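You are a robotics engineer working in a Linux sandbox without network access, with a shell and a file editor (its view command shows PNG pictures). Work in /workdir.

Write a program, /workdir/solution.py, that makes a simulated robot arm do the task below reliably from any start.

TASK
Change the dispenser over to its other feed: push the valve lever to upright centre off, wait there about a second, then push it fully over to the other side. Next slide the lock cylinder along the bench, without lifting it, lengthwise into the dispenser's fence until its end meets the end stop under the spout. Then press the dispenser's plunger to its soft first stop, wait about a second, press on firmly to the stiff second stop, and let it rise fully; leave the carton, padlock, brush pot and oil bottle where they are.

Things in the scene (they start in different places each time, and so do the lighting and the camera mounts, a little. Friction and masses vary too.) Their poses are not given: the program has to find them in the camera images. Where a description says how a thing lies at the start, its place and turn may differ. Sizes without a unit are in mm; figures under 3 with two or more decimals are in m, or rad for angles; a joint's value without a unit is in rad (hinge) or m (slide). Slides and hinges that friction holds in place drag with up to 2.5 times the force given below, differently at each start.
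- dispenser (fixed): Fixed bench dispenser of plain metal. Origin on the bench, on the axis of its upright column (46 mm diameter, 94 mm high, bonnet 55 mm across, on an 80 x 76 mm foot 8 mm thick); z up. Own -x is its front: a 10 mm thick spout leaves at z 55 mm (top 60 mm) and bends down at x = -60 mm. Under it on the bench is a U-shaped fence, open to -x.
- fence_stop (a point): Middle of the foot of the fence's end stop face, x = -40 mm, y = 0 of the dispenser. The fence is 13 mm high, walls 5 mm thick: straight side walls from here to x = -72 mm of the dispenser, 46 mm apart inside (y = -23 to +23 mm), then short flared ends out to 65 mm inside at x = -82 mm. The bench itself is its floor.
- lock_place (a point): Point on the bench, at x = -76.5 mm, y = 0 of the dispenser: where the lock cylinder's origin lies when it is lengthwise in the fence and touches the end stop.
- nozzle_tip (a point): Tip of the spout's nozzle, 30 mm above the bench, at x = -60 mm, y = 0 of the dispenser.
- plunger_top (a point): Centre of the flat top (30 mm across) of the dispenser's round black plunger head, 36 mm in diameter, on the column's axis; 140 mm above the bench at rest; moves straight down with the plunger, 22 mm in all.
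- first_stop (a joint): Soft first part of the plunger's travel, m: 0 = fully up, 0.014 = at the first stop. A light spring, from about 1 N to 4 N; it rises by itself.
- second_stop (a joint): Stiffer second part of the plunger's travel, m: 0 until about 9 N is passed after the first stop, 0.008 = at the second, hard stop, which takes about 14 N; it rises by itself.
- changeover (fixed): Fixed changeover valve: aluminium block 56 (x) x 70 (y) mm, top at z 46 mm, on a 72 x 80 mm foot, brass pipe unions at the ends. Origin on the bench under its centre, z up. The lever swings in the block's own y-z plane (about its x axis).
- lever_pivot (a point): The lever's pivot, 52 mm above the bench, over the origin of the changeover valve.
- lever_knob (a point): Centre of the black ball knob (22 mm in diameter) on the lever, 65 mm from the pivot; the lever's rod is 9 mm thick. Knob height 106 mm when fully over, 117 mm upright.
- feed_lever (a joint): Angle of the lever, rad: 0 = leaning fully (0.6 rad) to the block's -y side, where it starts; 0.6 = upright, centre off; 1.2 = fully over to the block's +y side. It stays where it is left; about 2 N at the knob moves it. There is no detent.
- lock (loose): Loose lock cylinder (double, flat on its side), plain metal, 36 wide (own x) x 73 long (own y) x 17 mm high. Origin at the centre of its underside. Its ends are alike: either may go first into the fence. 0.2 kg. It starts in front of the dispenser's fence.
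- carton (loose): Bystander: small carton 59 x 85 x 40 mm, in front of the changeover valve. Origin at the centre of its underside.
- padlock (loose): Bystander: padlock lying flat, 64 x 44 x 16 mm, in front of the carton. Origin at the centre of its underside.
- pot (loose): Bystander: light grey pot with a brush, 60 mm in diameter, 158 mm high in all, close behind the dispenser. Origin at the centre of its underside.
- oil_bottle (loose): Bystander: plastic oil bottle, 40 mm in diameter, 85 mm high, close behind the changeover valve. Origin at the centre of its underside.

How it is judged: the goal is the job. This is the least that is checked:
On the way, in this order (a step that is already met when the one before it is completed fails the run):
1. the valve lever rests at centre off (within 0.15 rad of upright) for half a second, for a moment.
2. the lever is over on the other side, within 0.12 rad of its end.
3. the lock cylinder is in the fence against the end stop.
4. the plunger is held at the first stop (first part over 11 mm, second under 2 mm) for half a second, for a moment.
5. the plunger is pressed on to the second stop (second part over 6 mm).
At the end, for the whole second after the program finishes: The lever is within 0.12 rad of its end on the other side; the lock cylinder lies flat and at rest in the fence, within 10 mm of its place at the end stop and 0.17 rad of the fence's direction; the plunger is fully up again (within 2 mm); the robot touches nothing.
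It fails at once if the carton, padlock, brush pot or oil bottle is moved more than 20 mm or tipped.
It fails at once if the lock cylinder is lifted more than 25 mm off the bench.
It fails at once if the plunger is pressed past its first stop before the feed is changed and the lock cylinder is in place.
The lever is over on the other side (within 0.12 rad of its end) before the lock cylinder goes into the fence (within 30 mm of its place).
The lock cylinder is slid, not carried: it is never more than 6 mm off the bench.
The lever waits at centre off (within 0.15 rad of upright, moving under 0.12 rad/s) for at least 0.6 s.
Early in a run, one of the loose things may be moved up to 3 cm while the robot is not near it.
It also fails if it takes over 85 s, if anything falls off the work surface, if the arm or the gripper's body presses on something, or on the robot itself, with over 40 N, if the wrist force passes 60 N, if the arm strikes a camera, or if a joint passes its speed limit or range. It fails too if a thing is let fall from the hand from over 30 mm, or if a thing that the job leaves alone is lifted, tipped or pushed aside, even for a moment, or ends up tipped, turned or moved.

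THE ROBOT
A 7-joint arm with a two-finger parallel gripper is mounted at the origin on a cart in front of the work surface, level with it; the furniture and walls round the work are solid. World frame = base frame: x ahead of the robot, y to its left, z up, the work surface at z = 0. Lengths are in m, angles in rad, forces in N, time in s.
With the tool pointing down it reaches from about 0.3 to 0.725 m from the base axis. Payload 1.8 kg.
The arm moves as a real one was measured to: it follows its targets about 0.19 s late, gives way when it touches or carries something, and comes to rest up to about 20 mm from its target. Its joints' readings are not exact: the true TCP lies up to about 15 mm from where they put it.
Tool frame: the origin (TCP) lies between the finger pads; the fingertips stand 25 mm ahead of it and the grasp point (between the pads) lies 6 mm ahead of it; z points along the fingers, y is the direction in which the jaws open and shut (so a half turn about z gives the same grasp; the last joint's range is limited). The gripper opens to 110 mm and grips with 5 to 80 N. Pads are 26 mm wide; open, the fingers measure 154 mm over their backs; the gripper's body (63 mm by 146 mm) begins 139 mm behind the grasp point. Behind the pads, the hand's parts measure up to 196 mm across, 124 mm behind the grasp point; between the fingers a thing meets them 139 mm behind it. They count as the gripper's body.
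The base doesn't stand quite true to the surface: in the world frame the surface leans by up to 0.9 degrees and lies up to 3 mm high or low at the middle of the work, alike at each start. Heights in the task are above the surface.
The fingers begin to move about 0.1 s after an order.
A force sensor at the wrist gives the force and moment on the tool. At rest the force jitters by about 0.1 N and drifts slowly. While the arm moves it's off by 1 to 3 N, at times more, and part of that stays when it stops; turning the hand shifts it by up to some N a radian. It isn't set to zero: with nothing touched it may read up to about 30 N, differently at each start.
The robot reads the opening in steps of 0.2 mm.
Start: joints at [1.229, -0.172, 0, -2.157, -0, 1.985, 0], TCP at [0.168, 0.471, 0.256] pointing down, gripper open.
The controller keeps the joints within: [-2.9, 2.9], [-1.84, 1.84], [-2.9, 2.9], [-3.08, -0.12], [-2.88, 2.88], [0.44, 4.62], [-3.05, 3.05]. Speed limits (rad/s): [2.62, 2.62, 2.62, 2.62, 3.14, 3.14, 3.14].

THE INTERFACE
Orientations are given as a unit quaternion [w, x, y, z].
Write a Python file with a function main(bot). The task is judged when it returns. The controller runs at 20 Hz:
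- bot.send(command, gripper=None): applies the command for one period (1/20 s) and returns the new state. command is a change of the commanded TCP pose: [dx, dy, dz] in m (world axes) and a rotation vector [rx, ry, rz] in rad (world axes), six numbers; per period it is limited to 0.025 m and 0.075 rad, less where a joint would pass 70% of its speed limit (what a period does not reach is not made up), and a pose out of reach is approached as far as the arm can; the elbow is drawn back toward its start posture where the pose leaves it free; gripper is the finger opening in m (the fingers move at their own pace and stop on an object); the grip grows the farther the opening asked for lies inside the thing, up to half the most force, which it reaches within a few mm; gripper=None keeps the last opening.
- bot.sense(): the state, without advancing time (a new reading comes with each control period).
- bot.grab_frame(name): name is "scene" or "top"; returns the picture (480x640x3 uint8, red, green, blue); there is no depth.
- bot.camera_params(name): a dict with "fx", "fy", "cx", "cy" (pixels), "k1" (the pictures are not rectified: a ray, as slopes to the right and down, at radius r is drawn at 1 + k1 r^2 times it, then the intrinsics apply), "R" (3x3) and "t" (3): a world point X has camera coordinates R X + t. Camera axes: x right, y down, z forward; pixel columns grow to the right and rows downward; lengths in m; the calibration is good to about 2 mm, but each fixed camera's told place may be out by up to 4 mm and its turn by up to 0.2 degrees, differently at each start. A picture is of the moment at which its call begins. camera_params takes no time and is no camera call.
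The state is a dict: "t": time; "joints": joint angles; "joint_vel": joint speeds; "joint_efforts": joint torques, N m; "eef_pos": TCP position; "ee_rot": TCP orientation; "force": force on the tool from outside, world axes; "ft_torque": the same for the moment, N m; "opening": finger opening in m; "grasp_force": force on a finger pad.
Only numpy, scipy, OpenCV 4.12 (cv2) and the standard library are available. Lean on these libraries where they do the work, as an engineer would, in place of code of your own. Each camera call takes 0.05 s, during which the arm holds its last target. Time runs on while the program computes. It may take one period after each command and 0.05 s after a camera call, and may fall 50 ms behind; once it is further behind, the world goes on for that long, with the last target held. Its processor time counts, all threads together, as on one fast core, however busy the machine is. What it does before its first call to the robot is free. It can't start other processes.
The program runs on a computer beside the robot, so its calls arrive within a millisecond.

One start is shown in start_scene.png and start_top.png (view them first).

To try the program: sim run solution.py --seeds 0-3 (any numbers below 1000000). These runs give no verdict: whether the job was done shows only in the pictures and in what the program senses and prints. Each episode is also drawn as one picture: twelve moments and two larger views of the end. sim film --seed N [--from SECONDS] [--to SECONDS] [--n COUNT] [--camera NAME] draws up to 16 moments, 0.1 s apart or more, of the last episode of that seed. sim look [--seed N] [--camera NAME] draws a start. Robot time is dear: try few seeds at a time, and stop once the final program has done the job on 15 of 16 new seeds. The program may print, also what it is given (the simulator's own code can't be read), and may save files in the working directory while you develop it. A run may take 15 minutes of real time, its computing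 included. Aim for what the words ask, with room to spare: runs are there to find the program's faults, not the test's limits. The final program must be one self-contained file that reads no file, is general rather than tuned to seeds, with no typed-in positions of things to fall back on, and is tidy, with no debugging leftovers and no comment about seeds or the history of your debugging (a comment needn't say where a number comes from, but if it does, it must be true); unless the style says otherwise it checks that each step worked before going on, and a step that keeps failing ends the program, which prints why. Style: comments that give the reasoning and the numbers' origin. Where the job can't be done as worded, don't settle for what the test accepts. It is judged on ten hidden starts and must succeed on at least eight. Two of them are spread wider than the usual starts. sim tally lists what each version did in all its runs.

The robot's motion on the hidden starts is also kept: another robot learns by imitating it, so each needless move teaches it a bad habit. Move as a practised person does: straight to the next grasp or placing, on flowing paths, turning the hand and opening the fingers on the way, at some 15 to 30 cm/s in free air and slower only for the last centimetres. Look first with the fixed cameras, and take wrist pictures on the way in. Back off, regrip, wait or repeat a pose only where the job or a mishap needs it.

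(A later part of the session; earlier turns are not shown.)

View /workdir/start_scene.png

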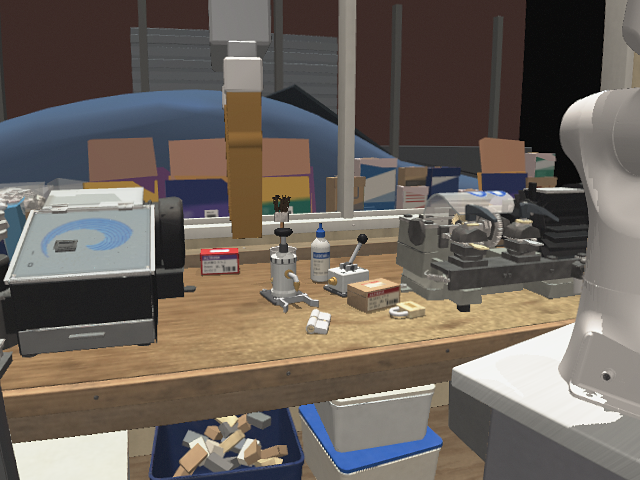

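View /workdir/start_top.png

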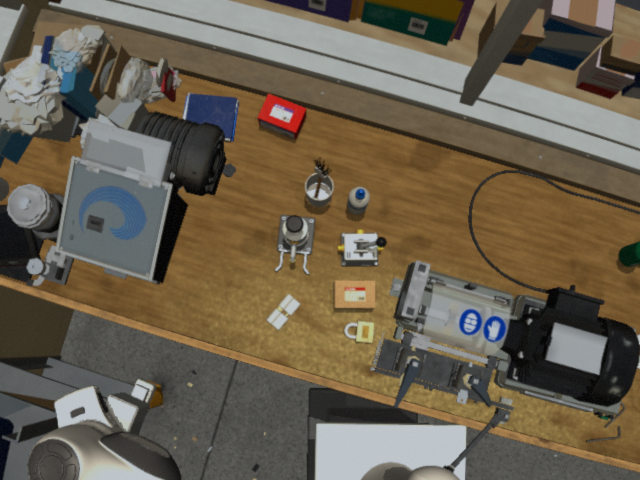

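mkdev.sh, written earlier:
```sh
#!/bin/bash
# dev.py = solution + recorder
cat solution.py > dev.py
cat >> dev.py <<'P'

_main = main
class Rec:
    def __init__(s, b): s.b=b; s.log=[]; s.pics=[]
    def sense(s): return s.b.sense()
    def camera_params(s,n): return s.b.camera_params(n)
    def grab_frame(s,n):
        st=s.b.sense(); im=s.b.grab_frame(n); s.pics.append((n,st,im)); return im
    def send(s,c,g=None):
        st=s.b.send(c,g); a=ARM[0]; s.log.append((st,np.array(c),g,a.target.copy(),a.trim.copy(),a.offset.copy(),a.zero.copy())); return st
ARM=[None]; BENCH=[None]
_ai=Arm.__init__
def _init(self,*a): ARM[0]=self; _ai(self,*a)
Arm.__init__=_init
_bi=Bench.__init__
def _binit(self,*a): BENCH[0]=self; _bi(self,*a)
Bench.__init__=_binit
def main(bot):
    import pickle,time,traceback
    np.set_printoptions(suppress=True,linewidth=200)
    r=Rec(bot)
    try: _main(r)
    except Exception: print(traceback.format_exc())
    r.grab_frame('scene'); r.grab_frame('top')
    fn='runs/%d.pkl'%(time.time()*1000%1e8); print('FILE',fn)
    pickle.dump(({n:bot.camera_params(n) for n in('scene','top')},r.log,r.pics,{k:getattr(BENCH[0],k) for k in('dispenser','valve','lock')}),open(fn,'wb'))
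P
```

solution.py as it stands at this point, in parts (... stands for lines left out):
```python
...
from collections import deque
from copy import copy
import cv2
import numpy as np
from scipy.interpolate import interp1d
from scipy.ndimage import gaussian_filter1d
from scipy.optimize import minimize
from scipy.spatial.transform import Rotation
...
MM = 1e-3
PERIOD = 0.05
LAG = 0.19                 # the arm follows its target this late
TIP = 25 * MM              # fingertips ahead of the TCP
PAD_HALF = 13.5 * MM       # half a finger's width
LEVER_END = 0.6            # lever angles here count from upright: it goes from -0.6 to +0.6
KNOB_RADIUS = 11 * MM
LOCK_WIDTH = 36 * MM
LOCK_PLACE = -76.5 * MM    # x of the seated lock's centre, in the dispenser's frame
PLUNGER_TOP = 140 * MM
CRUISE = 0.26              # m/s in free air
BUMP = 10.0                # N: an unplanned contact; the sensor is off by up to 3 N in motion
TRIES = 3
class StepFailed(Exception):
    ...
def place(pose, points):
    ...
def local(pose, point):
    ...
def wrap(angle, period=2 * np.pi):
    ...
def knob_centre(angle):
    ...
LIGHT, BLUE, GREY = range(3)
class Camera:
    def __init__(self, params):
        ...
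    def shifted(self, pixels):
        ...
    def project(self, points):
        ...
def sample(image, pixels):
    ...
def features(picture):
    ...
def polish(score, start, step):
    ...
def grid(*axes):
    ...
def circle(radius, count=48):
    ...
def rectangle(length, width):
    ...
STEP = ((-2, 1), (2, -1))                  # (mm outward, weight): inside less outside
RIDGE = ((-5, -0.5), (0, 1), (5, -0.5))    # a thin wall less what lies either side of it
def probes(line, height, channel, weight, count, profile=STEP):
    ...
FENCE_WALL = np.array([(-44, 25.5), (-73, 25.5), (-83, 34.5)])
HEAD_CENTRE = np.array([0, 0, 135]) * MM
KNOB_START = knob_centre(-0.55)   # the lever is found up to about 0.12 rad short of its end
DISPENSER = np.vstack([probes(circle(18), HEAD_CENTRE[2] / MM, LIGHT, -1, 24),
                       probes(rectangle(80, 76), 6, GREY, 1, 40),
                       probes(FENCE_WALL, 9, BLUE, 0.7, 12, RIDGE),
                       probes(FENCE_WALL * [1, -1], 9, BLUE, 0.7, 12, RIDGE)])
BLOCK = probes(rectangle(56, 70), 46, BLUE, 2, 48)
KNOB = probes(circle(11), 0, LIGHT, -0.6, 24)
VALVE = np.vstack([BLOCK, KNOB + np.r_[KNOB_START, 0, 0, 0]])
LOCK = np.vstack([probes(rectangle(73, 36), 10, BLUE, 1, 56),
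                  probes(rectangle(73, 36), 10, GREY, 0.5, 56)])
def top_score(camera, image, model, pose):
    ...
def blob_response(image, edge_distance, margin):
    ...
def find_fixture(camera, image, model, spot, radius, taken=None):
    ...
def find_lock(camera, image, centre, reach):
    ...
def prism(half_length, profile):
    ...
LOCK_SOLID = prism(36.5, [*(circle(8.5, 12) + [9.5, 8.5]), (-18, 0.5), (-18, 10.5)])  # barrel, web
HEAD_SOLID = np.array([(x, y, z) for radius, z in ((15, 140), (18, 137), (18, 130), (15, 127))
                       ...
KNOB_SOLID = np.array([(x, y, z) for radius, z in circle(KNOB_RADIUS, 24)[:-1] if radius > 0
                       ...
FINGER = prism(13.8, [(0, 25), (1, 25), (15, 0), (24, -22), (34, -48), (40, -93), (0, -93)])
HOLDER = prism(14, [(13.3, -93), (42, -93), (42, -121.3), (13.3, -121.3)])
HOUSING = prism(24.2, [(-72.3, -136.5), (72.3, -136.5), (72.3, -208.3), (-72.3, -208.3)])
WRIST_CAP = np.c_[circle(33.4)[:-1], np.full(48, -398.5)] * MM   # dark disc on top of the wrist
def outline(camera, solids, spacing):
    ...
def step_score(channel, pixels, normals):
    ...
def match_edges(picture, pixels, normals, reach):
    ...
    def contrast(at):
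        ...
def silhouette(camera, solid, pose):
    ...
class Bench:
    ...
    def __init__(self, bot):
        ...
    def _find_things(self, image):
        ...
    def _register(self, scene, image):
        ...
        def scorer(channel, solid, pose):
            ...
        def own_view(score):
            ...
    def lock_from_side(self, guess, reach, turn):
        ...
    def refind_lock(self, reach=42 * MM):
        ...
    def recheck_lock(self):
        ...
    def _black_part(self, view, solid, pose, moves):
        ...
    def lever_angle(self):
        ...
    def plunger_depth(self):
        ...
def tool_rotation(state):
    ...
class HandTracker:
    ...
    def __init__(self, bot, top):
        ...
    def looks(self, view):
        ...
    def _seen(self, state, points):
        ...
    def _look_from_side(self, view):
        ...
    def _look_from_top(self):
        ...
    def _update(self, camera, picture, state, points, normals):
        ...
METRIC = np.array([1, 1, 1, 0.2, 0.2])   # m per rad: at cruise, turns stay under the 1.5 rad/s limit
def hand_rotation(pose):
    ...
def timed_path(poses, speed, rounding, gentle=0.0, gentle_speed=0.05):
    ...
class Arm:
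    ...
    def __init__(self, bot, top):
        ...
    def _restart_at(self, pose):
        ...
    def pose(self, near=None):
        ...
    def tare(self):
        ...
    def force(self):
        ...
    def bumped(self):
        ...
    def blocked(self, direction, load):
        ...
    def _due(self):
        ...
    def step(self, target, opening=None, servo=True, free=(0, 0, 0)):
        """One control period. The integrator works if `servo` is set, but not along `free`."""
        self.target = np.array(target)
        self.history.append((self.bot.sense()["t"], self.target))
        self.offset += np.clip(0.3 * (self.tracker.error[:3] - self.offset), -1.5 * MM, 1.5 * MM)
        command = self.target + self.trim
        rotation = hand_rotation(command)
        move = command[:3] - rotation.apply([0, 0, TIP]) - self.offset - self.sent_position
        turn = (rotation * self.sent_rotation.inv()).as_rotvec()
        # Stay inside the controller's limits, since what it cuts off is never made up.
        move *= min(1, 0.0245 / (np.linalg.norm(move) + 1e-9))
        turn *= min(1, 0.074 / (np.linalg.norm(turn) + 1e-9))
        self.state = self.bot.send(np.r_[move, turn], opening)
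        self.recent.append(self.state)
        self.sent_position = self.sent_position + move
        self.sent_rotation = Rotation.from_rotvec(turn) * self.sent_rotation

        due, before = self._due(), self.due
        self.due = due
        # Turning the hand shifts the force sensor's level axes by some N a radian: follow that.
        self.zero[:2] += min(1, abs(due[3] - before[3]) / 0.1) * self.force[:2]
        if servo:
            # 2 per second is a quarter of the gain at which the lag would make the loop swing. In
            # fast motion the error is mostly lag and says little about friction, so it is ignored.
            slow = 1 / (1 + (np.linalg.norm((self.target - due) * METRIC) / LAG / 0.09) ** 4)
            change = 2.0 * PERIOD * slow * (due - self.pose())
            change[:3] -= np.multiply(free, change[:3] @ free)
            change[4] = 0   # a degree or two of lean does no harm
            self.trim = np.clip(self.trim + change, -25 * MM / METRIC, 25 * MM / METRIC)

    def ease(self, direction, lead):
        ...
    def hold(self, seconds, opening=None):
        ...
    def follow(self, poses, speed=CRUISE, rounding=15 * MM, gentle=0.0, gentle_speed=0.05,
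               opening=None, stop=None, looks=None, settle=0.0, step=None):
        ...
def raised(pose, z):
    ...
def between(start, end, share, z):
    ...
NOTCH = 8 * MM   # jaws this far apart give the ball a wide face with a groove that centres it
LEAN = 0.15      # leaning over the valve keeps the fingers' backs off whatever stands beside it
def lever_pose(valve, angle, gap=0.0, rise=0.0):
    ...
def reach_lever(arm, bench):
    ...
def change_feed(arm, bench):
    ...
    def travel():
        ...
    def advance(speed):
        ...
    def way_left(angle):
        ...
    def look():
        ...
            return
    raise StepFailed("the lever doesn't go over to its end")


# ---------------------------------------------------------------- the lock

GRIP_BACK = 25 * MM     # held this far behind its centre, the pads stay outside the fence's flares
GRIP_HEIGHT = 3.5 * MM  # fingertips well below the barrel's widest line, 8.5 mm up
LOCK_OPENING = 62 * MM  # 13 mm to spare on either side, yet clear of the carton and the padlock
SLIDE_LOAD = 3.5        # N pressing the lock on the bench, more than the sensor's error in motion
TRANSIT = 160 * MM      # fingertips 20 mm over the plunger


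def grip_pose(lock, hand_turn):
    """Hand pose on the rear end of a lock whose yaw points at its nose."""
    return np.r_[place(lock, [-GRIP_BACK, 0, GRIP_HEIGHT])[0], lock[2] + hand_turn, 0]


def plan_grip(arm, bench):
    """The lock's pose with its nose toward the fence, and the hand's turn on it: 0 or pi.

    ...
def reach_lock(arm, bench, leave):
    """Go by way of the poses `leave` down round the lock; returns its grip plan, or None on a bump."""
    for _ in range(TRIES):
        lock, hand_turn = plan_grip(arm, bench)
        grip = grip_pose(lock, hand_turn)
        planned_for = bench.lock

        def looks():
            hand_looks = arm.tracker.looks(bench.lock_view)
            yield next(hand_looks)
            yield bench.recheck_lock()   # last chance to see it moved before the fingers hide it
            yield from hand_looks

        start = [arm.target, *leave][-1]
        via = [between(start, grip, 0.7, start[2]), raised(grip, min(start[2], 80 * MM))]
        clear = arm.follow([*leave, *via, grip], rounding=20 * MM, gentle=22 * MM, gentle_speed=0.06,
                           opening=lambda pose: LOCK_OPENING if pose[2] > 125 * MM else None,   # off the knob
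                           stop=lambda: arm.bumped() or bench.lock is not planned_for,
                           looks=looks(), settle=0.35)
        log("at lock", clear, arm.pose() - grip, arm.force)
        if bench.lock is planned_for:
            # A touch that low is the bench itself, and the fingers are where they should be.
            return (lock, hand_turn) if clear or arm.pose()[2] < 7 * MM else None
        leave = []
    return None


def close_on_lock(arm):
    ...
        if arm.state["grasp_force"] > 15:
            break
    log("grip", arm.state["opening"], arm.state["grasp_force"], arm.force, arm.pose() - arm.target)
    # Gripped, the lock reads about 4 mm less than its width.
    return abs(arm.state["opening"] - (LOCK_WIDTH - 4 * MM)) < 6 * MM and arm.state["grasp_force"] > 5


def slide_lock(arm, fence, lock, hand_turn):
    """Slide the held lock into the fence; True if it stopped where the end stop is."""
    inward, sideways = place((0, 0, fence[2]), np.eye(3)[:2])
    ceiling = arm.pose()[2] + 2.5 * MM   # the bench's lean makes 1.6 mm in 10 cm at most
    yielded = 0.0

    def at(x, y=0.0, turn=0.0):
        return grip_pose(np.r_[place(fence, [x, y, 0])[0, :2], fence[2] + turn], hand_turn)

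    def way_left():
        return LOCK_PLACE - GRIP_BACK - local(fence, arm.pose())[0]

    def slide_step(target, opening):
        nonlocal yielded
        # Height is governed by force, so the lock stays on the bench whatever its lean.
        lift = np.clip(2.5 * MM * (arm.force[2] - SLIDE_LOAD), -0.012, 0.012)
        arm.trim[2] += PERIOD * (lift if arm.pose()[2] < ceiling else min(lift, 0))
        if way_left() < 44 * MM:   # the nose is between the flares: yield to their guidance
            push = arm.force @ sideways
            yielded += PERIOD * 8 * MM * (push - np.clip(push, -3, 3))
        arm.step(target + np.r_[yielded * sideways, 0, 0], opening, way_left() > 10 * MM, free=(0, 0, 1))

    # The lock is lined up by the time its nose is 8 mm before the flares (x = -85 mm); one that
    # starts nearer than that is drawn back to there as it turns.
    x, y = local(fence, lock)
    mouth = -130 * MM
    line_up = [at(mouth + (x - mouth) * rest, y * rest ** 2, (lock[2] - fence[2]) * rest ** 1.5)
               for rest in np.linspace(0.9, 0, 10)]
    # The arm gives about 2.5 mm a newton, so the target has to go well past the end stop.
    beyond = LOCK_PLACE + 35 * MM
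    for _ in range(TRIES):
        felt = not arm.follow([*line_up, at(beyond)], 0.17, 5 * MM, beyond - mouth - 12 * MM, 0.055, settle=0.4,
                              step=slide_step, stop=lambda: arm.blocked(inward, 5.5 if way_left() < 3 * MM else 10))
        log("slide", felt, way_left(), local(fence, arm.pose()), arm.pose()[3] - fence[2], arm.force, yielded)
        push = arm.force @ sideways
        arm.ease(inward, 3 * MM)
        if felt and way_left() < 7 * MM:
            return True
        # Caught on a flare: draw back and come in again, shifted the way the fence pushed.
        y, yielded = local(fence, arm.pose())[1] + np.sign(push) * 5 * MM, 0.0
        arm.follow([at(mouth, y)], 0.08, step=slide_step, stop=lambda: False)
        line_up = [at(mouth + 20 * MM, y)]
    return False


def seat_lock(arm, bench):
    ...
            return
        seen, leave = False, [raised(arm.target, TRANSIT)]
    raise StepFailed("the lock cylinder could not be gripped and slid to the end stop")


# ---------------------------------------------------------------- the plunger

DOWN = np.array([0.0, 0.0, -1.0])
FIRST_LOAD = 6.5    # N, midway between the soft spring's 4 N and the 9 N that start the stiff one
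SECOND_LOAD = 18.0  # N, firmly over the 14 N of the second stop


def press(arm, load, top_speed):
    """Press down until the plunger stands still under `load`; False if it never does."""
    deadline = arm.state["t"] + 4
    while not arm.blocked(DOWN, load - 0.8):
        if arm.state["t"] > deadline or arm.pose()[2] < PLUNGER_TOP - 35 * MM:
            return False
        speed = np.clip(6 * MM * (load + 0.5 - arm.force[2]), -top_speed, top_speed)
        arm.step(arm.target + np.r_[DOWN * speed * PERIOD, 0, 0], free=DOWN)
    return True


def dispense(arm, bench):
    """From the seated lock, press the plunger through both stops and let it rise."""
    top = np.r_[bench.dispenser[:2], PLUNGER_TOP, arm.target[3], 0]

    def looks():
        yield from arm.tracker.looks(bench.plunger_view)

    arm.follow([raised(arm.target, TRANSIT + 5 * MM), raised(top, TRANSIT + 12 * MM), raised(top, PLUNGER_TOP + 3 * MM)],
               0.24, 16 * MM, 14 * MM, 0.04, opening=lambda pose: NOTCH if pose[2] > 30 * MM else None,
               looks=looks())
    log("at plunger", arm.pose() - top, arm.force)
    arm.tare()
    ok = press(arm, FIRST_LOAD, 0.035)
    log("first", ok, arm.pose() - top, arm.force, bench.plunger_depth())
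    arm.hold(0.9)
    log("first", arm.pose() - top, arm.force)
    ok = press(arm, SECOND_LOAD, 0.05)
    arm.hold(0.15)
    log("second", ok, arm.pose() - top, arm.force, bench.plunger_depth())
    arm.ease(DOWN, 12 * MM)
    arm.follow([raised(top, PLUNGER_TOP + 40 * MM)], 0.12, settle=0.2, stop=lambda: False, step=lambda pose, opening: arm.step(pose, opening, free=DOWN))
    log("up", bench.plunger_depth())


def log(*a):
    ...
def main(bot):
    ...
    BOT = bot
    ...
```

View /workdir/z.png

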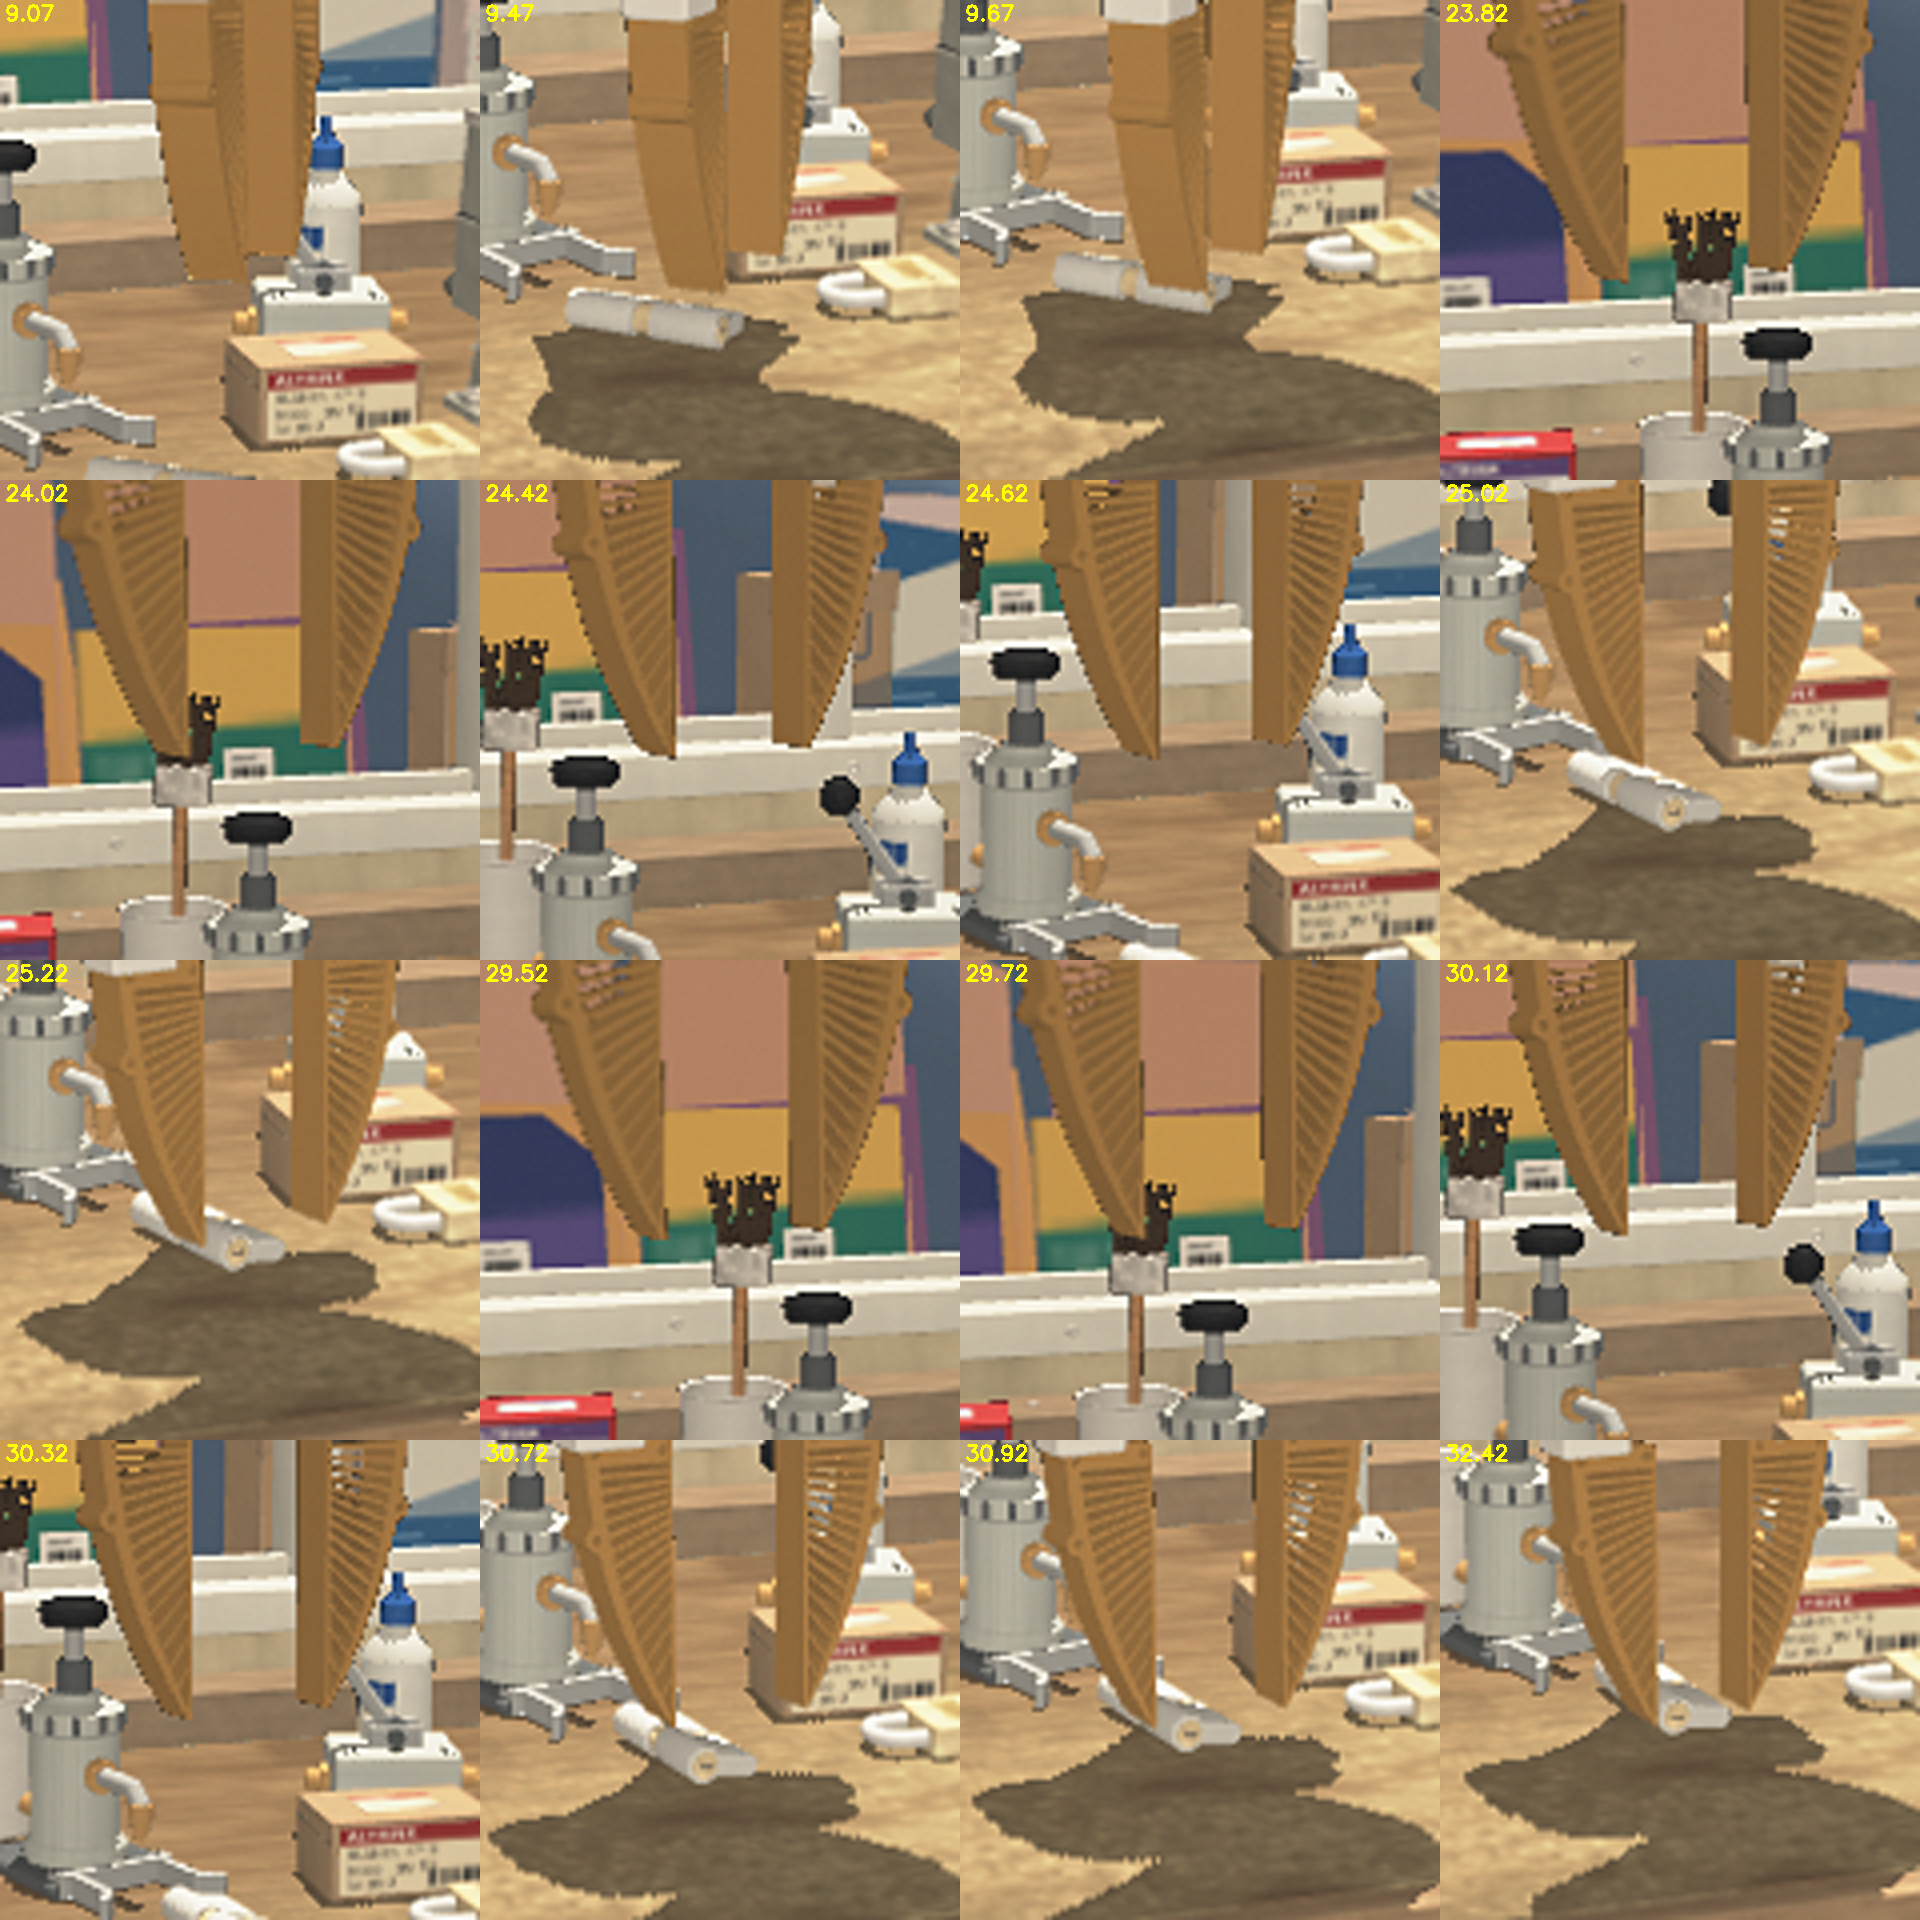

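```bash
cd /workdir; cat > e3.py <<'E'
exec(open('ed.py').read())
sect("            # 2 per second is a quarter","            change[:3] -= np.multiply",'''            # 2 per second is a quarter of the gain at which the lag would make the loop swing. In
            # fast motion the error, above all that along the path, is mostly lag and is ignored.
            velocity = (self.target - due) * METRIC / LAG
            speed = np.linalg.norm(velocity) + 1e-9
            missing = (due - self.pose()) * METRIC
            along = velocity * (velocity @ missing) / speed ** 2
            trusted = along / (1 + (speed / 0.08) ** 4) + (missing - along) / (1 + (speed / 0.17) ** 4)
            change = 2.0 * PERIOD * trusted / METRIC
''')
rep('GRIP_HEIGHT = 3.5 * MM  # fingertips well below the barrel\'s widest line, 8.5 mm up\n','')
rep('''def grip_pose(lock, hand_turn):
    """Hand pose on the rear end of a lock whose yaw points at its nose."""
    return np.r_[place(lock, [-GRIP_BACK, 0, GRIP_HEIGHT])[0], lock[2] + hand_turn, 0]''','''def grip_pose(lock, hand_turn, back=GRIP_BACK, z=0.0):
    """Hand pose on the rear end of a lock whose yaw points at its nose."""
    return np.r_[place(lock, [-back, 0, z])[0], lock[2] + hand_turn, 0]''')
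sect("        clear = arm.follow([*leave, *via, grip]","def slide_lock",'''        clear = arm.follow([*leave, *via, raised(grip, 4 * MM)], rounding=20 * MM, gentle=22 * MM,
                           opening=lambda pose: LOCK_OPENING if pose[2] > 125 * MM else None,   # off the knob
                           stop=lambda: arm.bumped() or bench.lock is not planned_for, looks=looks())
        log("at lock", clear, arm.pose() - grip, arm.force)
        if bench.lock is planned_for:
            return (lock, hand_turn) if clear and touch_bench(arm) else None
        leave = []
    return None


def touch_bench(arm):
    """Lower the fingertips until they touch; True if what they touch is the bench.

    The lock lies tilted on the rounded edge of its web, which is widest only 5 mm up. Fingers
    that close higher ride over it, and the cameras give the height only to about 2 mm.
    """
    arm.tare()
    while arm.force[2] < 1.8 and arm.target[2] > -20 * MM:
        arm.step(arm.target + np.r_[DOWN * 0.015 * PERIOD, 0, 0], free=DOWN)
    log("touch", arm.pose(), arm.target, arm.force)
    arm.ease(DOWN, 0)
    return abs(arm.pose()[2]) < 5 * MM


def holds_lock(arm):
    # Gripped, the lock reads about 4 mm less than its width.
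    return abs(arm.state["opening"] - (LOCK_WIDTH - 4 * MM)) < 4 * MM and arm.state["grasp_force"] > 15


def close_on_lock(arm):
    """Grip the lock; True if it is between the pads."""
    # Run the fingers in to just outside it, then on gently, so that it is centred and not struck.
    for opening in np.arange(LOCK_WIDTH + 4 * MM, LOCK_WIDTH - 13 * MM, -4 * MM):
        arm.step(arm.target, opening, free=DOWN)
    for _ in range(10):
        arm.step(arm.target, servo=False)
        if arm.state["grasp_force"] > 30:
            break
    log("grip", arm.state["opening"], arm.state["grasp_force"], arm.force, arm.pose())
    return holds_lock(arm)


''')
rep('''    yielded = 0.0

    def at(x, y=0.0, turn=0.0):
        return grip_pose(np.r_[place(fence, [x, y, 0])[0, :2], fence[2] + turn], hand_turn)''','''    back, z = -local(lock, arm.pose())[0], arm.target[2]   # where the hand has in fact taken hold
    yielded = 0.0

    def at(x, y=0.0, turn=0.0):
        return grip_pose(np.r_[place(fence, [x, y, 0])[0, :2], fence[2] + turn], hand_turn, back, z)''')
rep("LOCK_PLACE - GRIP_BACK - local","LOCK_PLACE - back - local")
rep("free=(0, 0, 1))\n","free=DOWN)\n")
rep('''stop=lambda: arm.blocked(inward, 5.5 if way_left() < 3 * MM else 10))
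''','''stop=ended)
''')
rep('''    # The lock is lined up''','''    def ended():
        return not holds_lock(arm) or arm.blocked(inward, 6.5 if way_left() < 3 * MM else 11)

    # The lock is lined up''')
rep('''        if felt and way_left() < 7 * MM:
''','''        if not felt or not holds_lock(arm):
            return False
        if way_left() < 7 * MM:
''')
rep("DOWN = np.array([0.0, 0.0, -1.0])\n","")
rep("TRIES = 3\n","TRIES = 3\nDOWN = np.array([0.0, 0.0, -1.0])\n")
sect("def press(","def dispense",'''def press(arm, load, top_speed, dwell):
    """Press down until the plunger stands still under `load`, and keep that up for `dwell` seconds."""
    end, arrived = arm.state["t"] + 4, False
    while arm.state["t"] < end and arm.pose()[2] > PLUNGER_TOP - 35 * MM:
        speed = np.clip((2 if arrived else 5) * MM * (load - arm.force[2]), -top_speed, top_speed)
        arm.step(arm.target + np.r_[DOWN * speed * PERIOD, 0, 0], servo=not arrived, free=DOWN)
        if not arrived and arm.blocked(DOWN, 0.85 * load):
            end, arrived = arm.state["t"] + dwell, True
    return arrived


''')
rep('''    ok = press(arm, FIRST_LOAD, 0.035)
''','''    ok = press(arm, FIRST_LOAD, 0.035, 0.9)
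''')
rep('''    arm.hold(0.9)
    log("first", arm.pose() - top, arm.force)
    ok = press(arm, SECOND_LOAD, 0.05)
    arm.hold(0.15)
''','''    ok = press(arm, SECOND_LOAD, 0.05, 0.2)
''')
rep("SECOND_LOAD = 18.0","SECOND_LOAD = 20.0")
done()
E
python3 e3.py; ./mkdev.sh; (sim run dev.py --seeds 1-1;sim run dev.py --seeds 5-7) | grep -v -e "hand " -e black -e push
```

```text
seed 1: ran (20.78 s, 0.08 s of it while the program computed)
  peaks (forces smoothed over 0.04 s; joint_speed as a share of its limit): {'wrist_N': 19.9, 'joint_speed': 0.27}
  printed:
    0.18 [0.5853 0.1879 0.0523] [ 0.5706 -0.0031 -0.4915] [0.4349 0.1839 0.5612] -0.6
    5.83 centre 0.08 0.0053 [-1.7737 -2.7937  2.2544]
    6.78 over -0.0015 [-2.1966 -6.36    3.5519]
    6.88 over 0.6
    6.93 lock top [-0.0003  0.      0.0027] 0.8546
    8.18 recheck [ 0.0005 -0.     -0.017 ] 0.8041
    9.43 at lock True [-0.0064 -0.0027  0.0116 -0.0027  0.0105] [ 0.1932 -0.5373 -0.0217]
    10.18 touch [ 0.4132  0.1724 -0.0035  0.561   0.0101] [ 0.4134  0.1706 -0.0072  0.564   0.    ] [-1.5251  0.1577  4.4551]
    10.48 grip 0.0317 39.7087 [-0.1475 -0.1186  1.0659] [ 0.415   0.1713 -0.0029  0.5577  0.0081]
    12.58 slide True -0.0008 [-0.0989  0.0025] -0.0199 [-7.0712  0.377   6.2783] 0.0
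    14.73 at plunger [-0.0022 -0.0036  0.0015 -0.0015  0.0017] [ 0.9358  0.1499 -0.4176]
    17.18 first True [-0.0007 -0.0013 -0.0178  0.0014  0.0137] [-2.3794 -2.7237  6.2972] 0.0125
    18.23 second True [-0.0002 -0.0011 -0.0271  0.0017  0.0187] [-6.8565 -4.6473 19.2359] 0.021
    19.38 up 0.0
    FILE runs/20774672.pkl
seed 1 drawn, picture: /workdir/pics/film_25_1.png
1 run
seed 5: ran (21.69 s, 0.14 s of it while the program computed)
  peaks (forces smoothed over 0.04 s; joint_speed as a share of its limit): {'wrist_N': 19.27, 'joint_speed': 0.28}
  printed:
    0.17 [ 0.587   0.2715 -0.1601] [ 0.6296  0.0678 -0.2775] [0.4331 0.278  0.6872] -0.5
    5.88 centre 0.07 0.0043 [-1.177  -2.8854  1.7491]
    7.03 over -0.0013 [-1.4352 -6.5609  1.1089]
    7.12 over 0.61
    7.17 lock top [ 0.0001 -0.     -0.0002] 1.0048
    8.62 recheck [-0.0004  0.0001  0.0216] 0.975
    9.88 at lock True [-0.0065 -0.0031  0.009  -0.002   0.0119] [-0.0171 -0.3718 -0.1738]
    10.53 touch [ 0.4135  0.2627 -0.0024  0.683   0.0108] [ 0.4139  0.2621 -0.0057  0.687   0.    ] [-1.3936 -0.4095  3.0039]
    10.82 grip 0.0319 40.0017 [-0.4857 -0.4176  1.1802] [ 0.4153  0.2626 -0.0019  0.6816  0.009 ]
    13.38 slide True -0.003 [-0.0971 -0.0007] -0.0123 [-7.3399  1.9457  5.4181] 0.0
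    15.53 at plunger [-0.0015 -0.0053  0.0014 -0.001  -0.0009] [ 0.641   0.3866 -0.6029]
    18.02 first True [-0.0012 -0.0004 -0.0169  0.0046  0.0124] [-1.8299 -2.4192  6.2892] 0.014
    19.07 second True [-0.0008 -0.0003 -0.0262  0.001   0.0173] [-5.9977 -4.0989 18.7446] 0.0225
    20.23 up 0.0005
    FILE runs/20886418.pkl
seed 6: ran (20.26 s, 0.16 s of it while the program computed)
  peaks (forces smoothed over 0.04 s; joint_speed as a share of its limit): {'wrist_N': 19.97, 'joint_speed': 0.39}
  printed:
    0.26 [ 0.5886  0.2059 -0.1281] [ 0.5318  0.3581 -0.1783] [0.4244 0.252  0.7281] -0.57
    5.11 centre 0.09 0.0065 [ 0.0715 -0.5162 -0.0826]
    6.21 over -0.0035 [-1.6001 -6.4311  4.6731]
    6.31 over 0.62
    6.36 lock top [ 0.0004 -0.0002  0.0203] 0.7381
    6.41 lock side [ 0.0002 -0.0002 -0.004 ] 0.981
    7.56 recheck [ 0.0003 -0.0002 -0.0099] 0.9787
    8.81 at lock True [-0.0058 -0.0033  0.0134  0.0078  0.0137] [ 0.3918  0.4173 -0.0199]
    9.46 touch [ 0.4052  0.2351 -0.0014  0.7279  0.0136] [ 0.4058  0.2353 -0.0057  0.7281  0.    ] [-1.2126 -0.6586  2.6002]
    9.76 grip 0.0319 40.0377 [-0.1571 -0.4681  0.5327] [ 0.4075  0.2358 -0.0004  0.7245  0.0103]
    12.26 slide True -0.0017 [-0.0983 -0.0017] -0.0177 [-6.7467  0.4797  5.7492] 0.0
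    14.41 at plunger [-0.0021 -0.0054  0.0015 -0.0007  0.0003] [ 0.8031 -0.057  -0.5363]
    16.76 first True [-0.0013 -0.0008 -0.016   0.0037  0.0129] [-1.9494 -2.8834  6.3029] 0.0145
    17.76 second True [-0.0008 -0.0006 -0.0252  0.0028  0.0183] [-6.5882 -4.3049 18.4501] 0.023
    18.86 up 0.0005
    FILE runs/20889350.pkl
seed 7: ran (20.79 s, 0.34 s of it while the program computed)
  peaks (forces smoothed over 0.04 s; joint_speed as a share of its limit): {'wrist_N': 20.17, 'joint_speed': 0.26}
  printed:
    0.44 [ 0.5266  0.2711 -0.1779] [0.6183 0.1441 0.4846] [0.3648 0.2839 6.006 ] -0.55
    6.14 centre 0.09 0.0038 [ 0.5404 -0.6867  1.5517]
    7.34 over -0.0034 [ 4.1402 -5.4682  1.4694]
    7.44 over 0.62
    7.49 lock top [ 0.     -0.0002 -3.1429] 1.0046
    9.09 recheck [-0.0011  0.0006  0.0037] 0.9055
    10.34 at lock True [-0.0078 -0.0023  0.0093 -0.0029 -0.0134] [-0.2858 -0.4983 -0.2221]
    10.94 touch [ 0.3407  0.2909 -0.002   2.8605 -0.0168] [ 0.3408  0.2905 -0.005   2.8632  0.    ] [-0.8061 -0.8134  3.7663]
    11.24 grip 0.0317 39.999 [-0.467  -0.5431  2.6161] [ 0.3423  0.2925 -0.0013  2.8631 -0.0143]
    12.84 slide True -0.0013 [-0.0994 -0.    ] 3.1531 [-6.3025  2.4037  6.1174] 0.0
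    14.99 at plunger [-0.0021 -0.007   0.0029 -0.0031 -0.0106] [0.3654 0.0052 0.1476]
    17.29 first True [-0.0004 -0.0005 -0.0161  0.006  -0.0159] [-1.7876 -2.4579  6.0375] 0.014
    18.29 second True [ 0.     -0.0004 -0.0253  0.0035 -0.0197] [-6.3458 -4.8595 19.1434] 0.022
    19.39 up 0.0
    FILE runs/20894166.pkl
seed 5 drawn, picture: /workdir/pics/film_28_5.png
seed 6 drawn, picture: /workdir/pics/film_28_6.png
seed 7 drawn, picture: /workdir/pics/film_28_7.png
3 run
```

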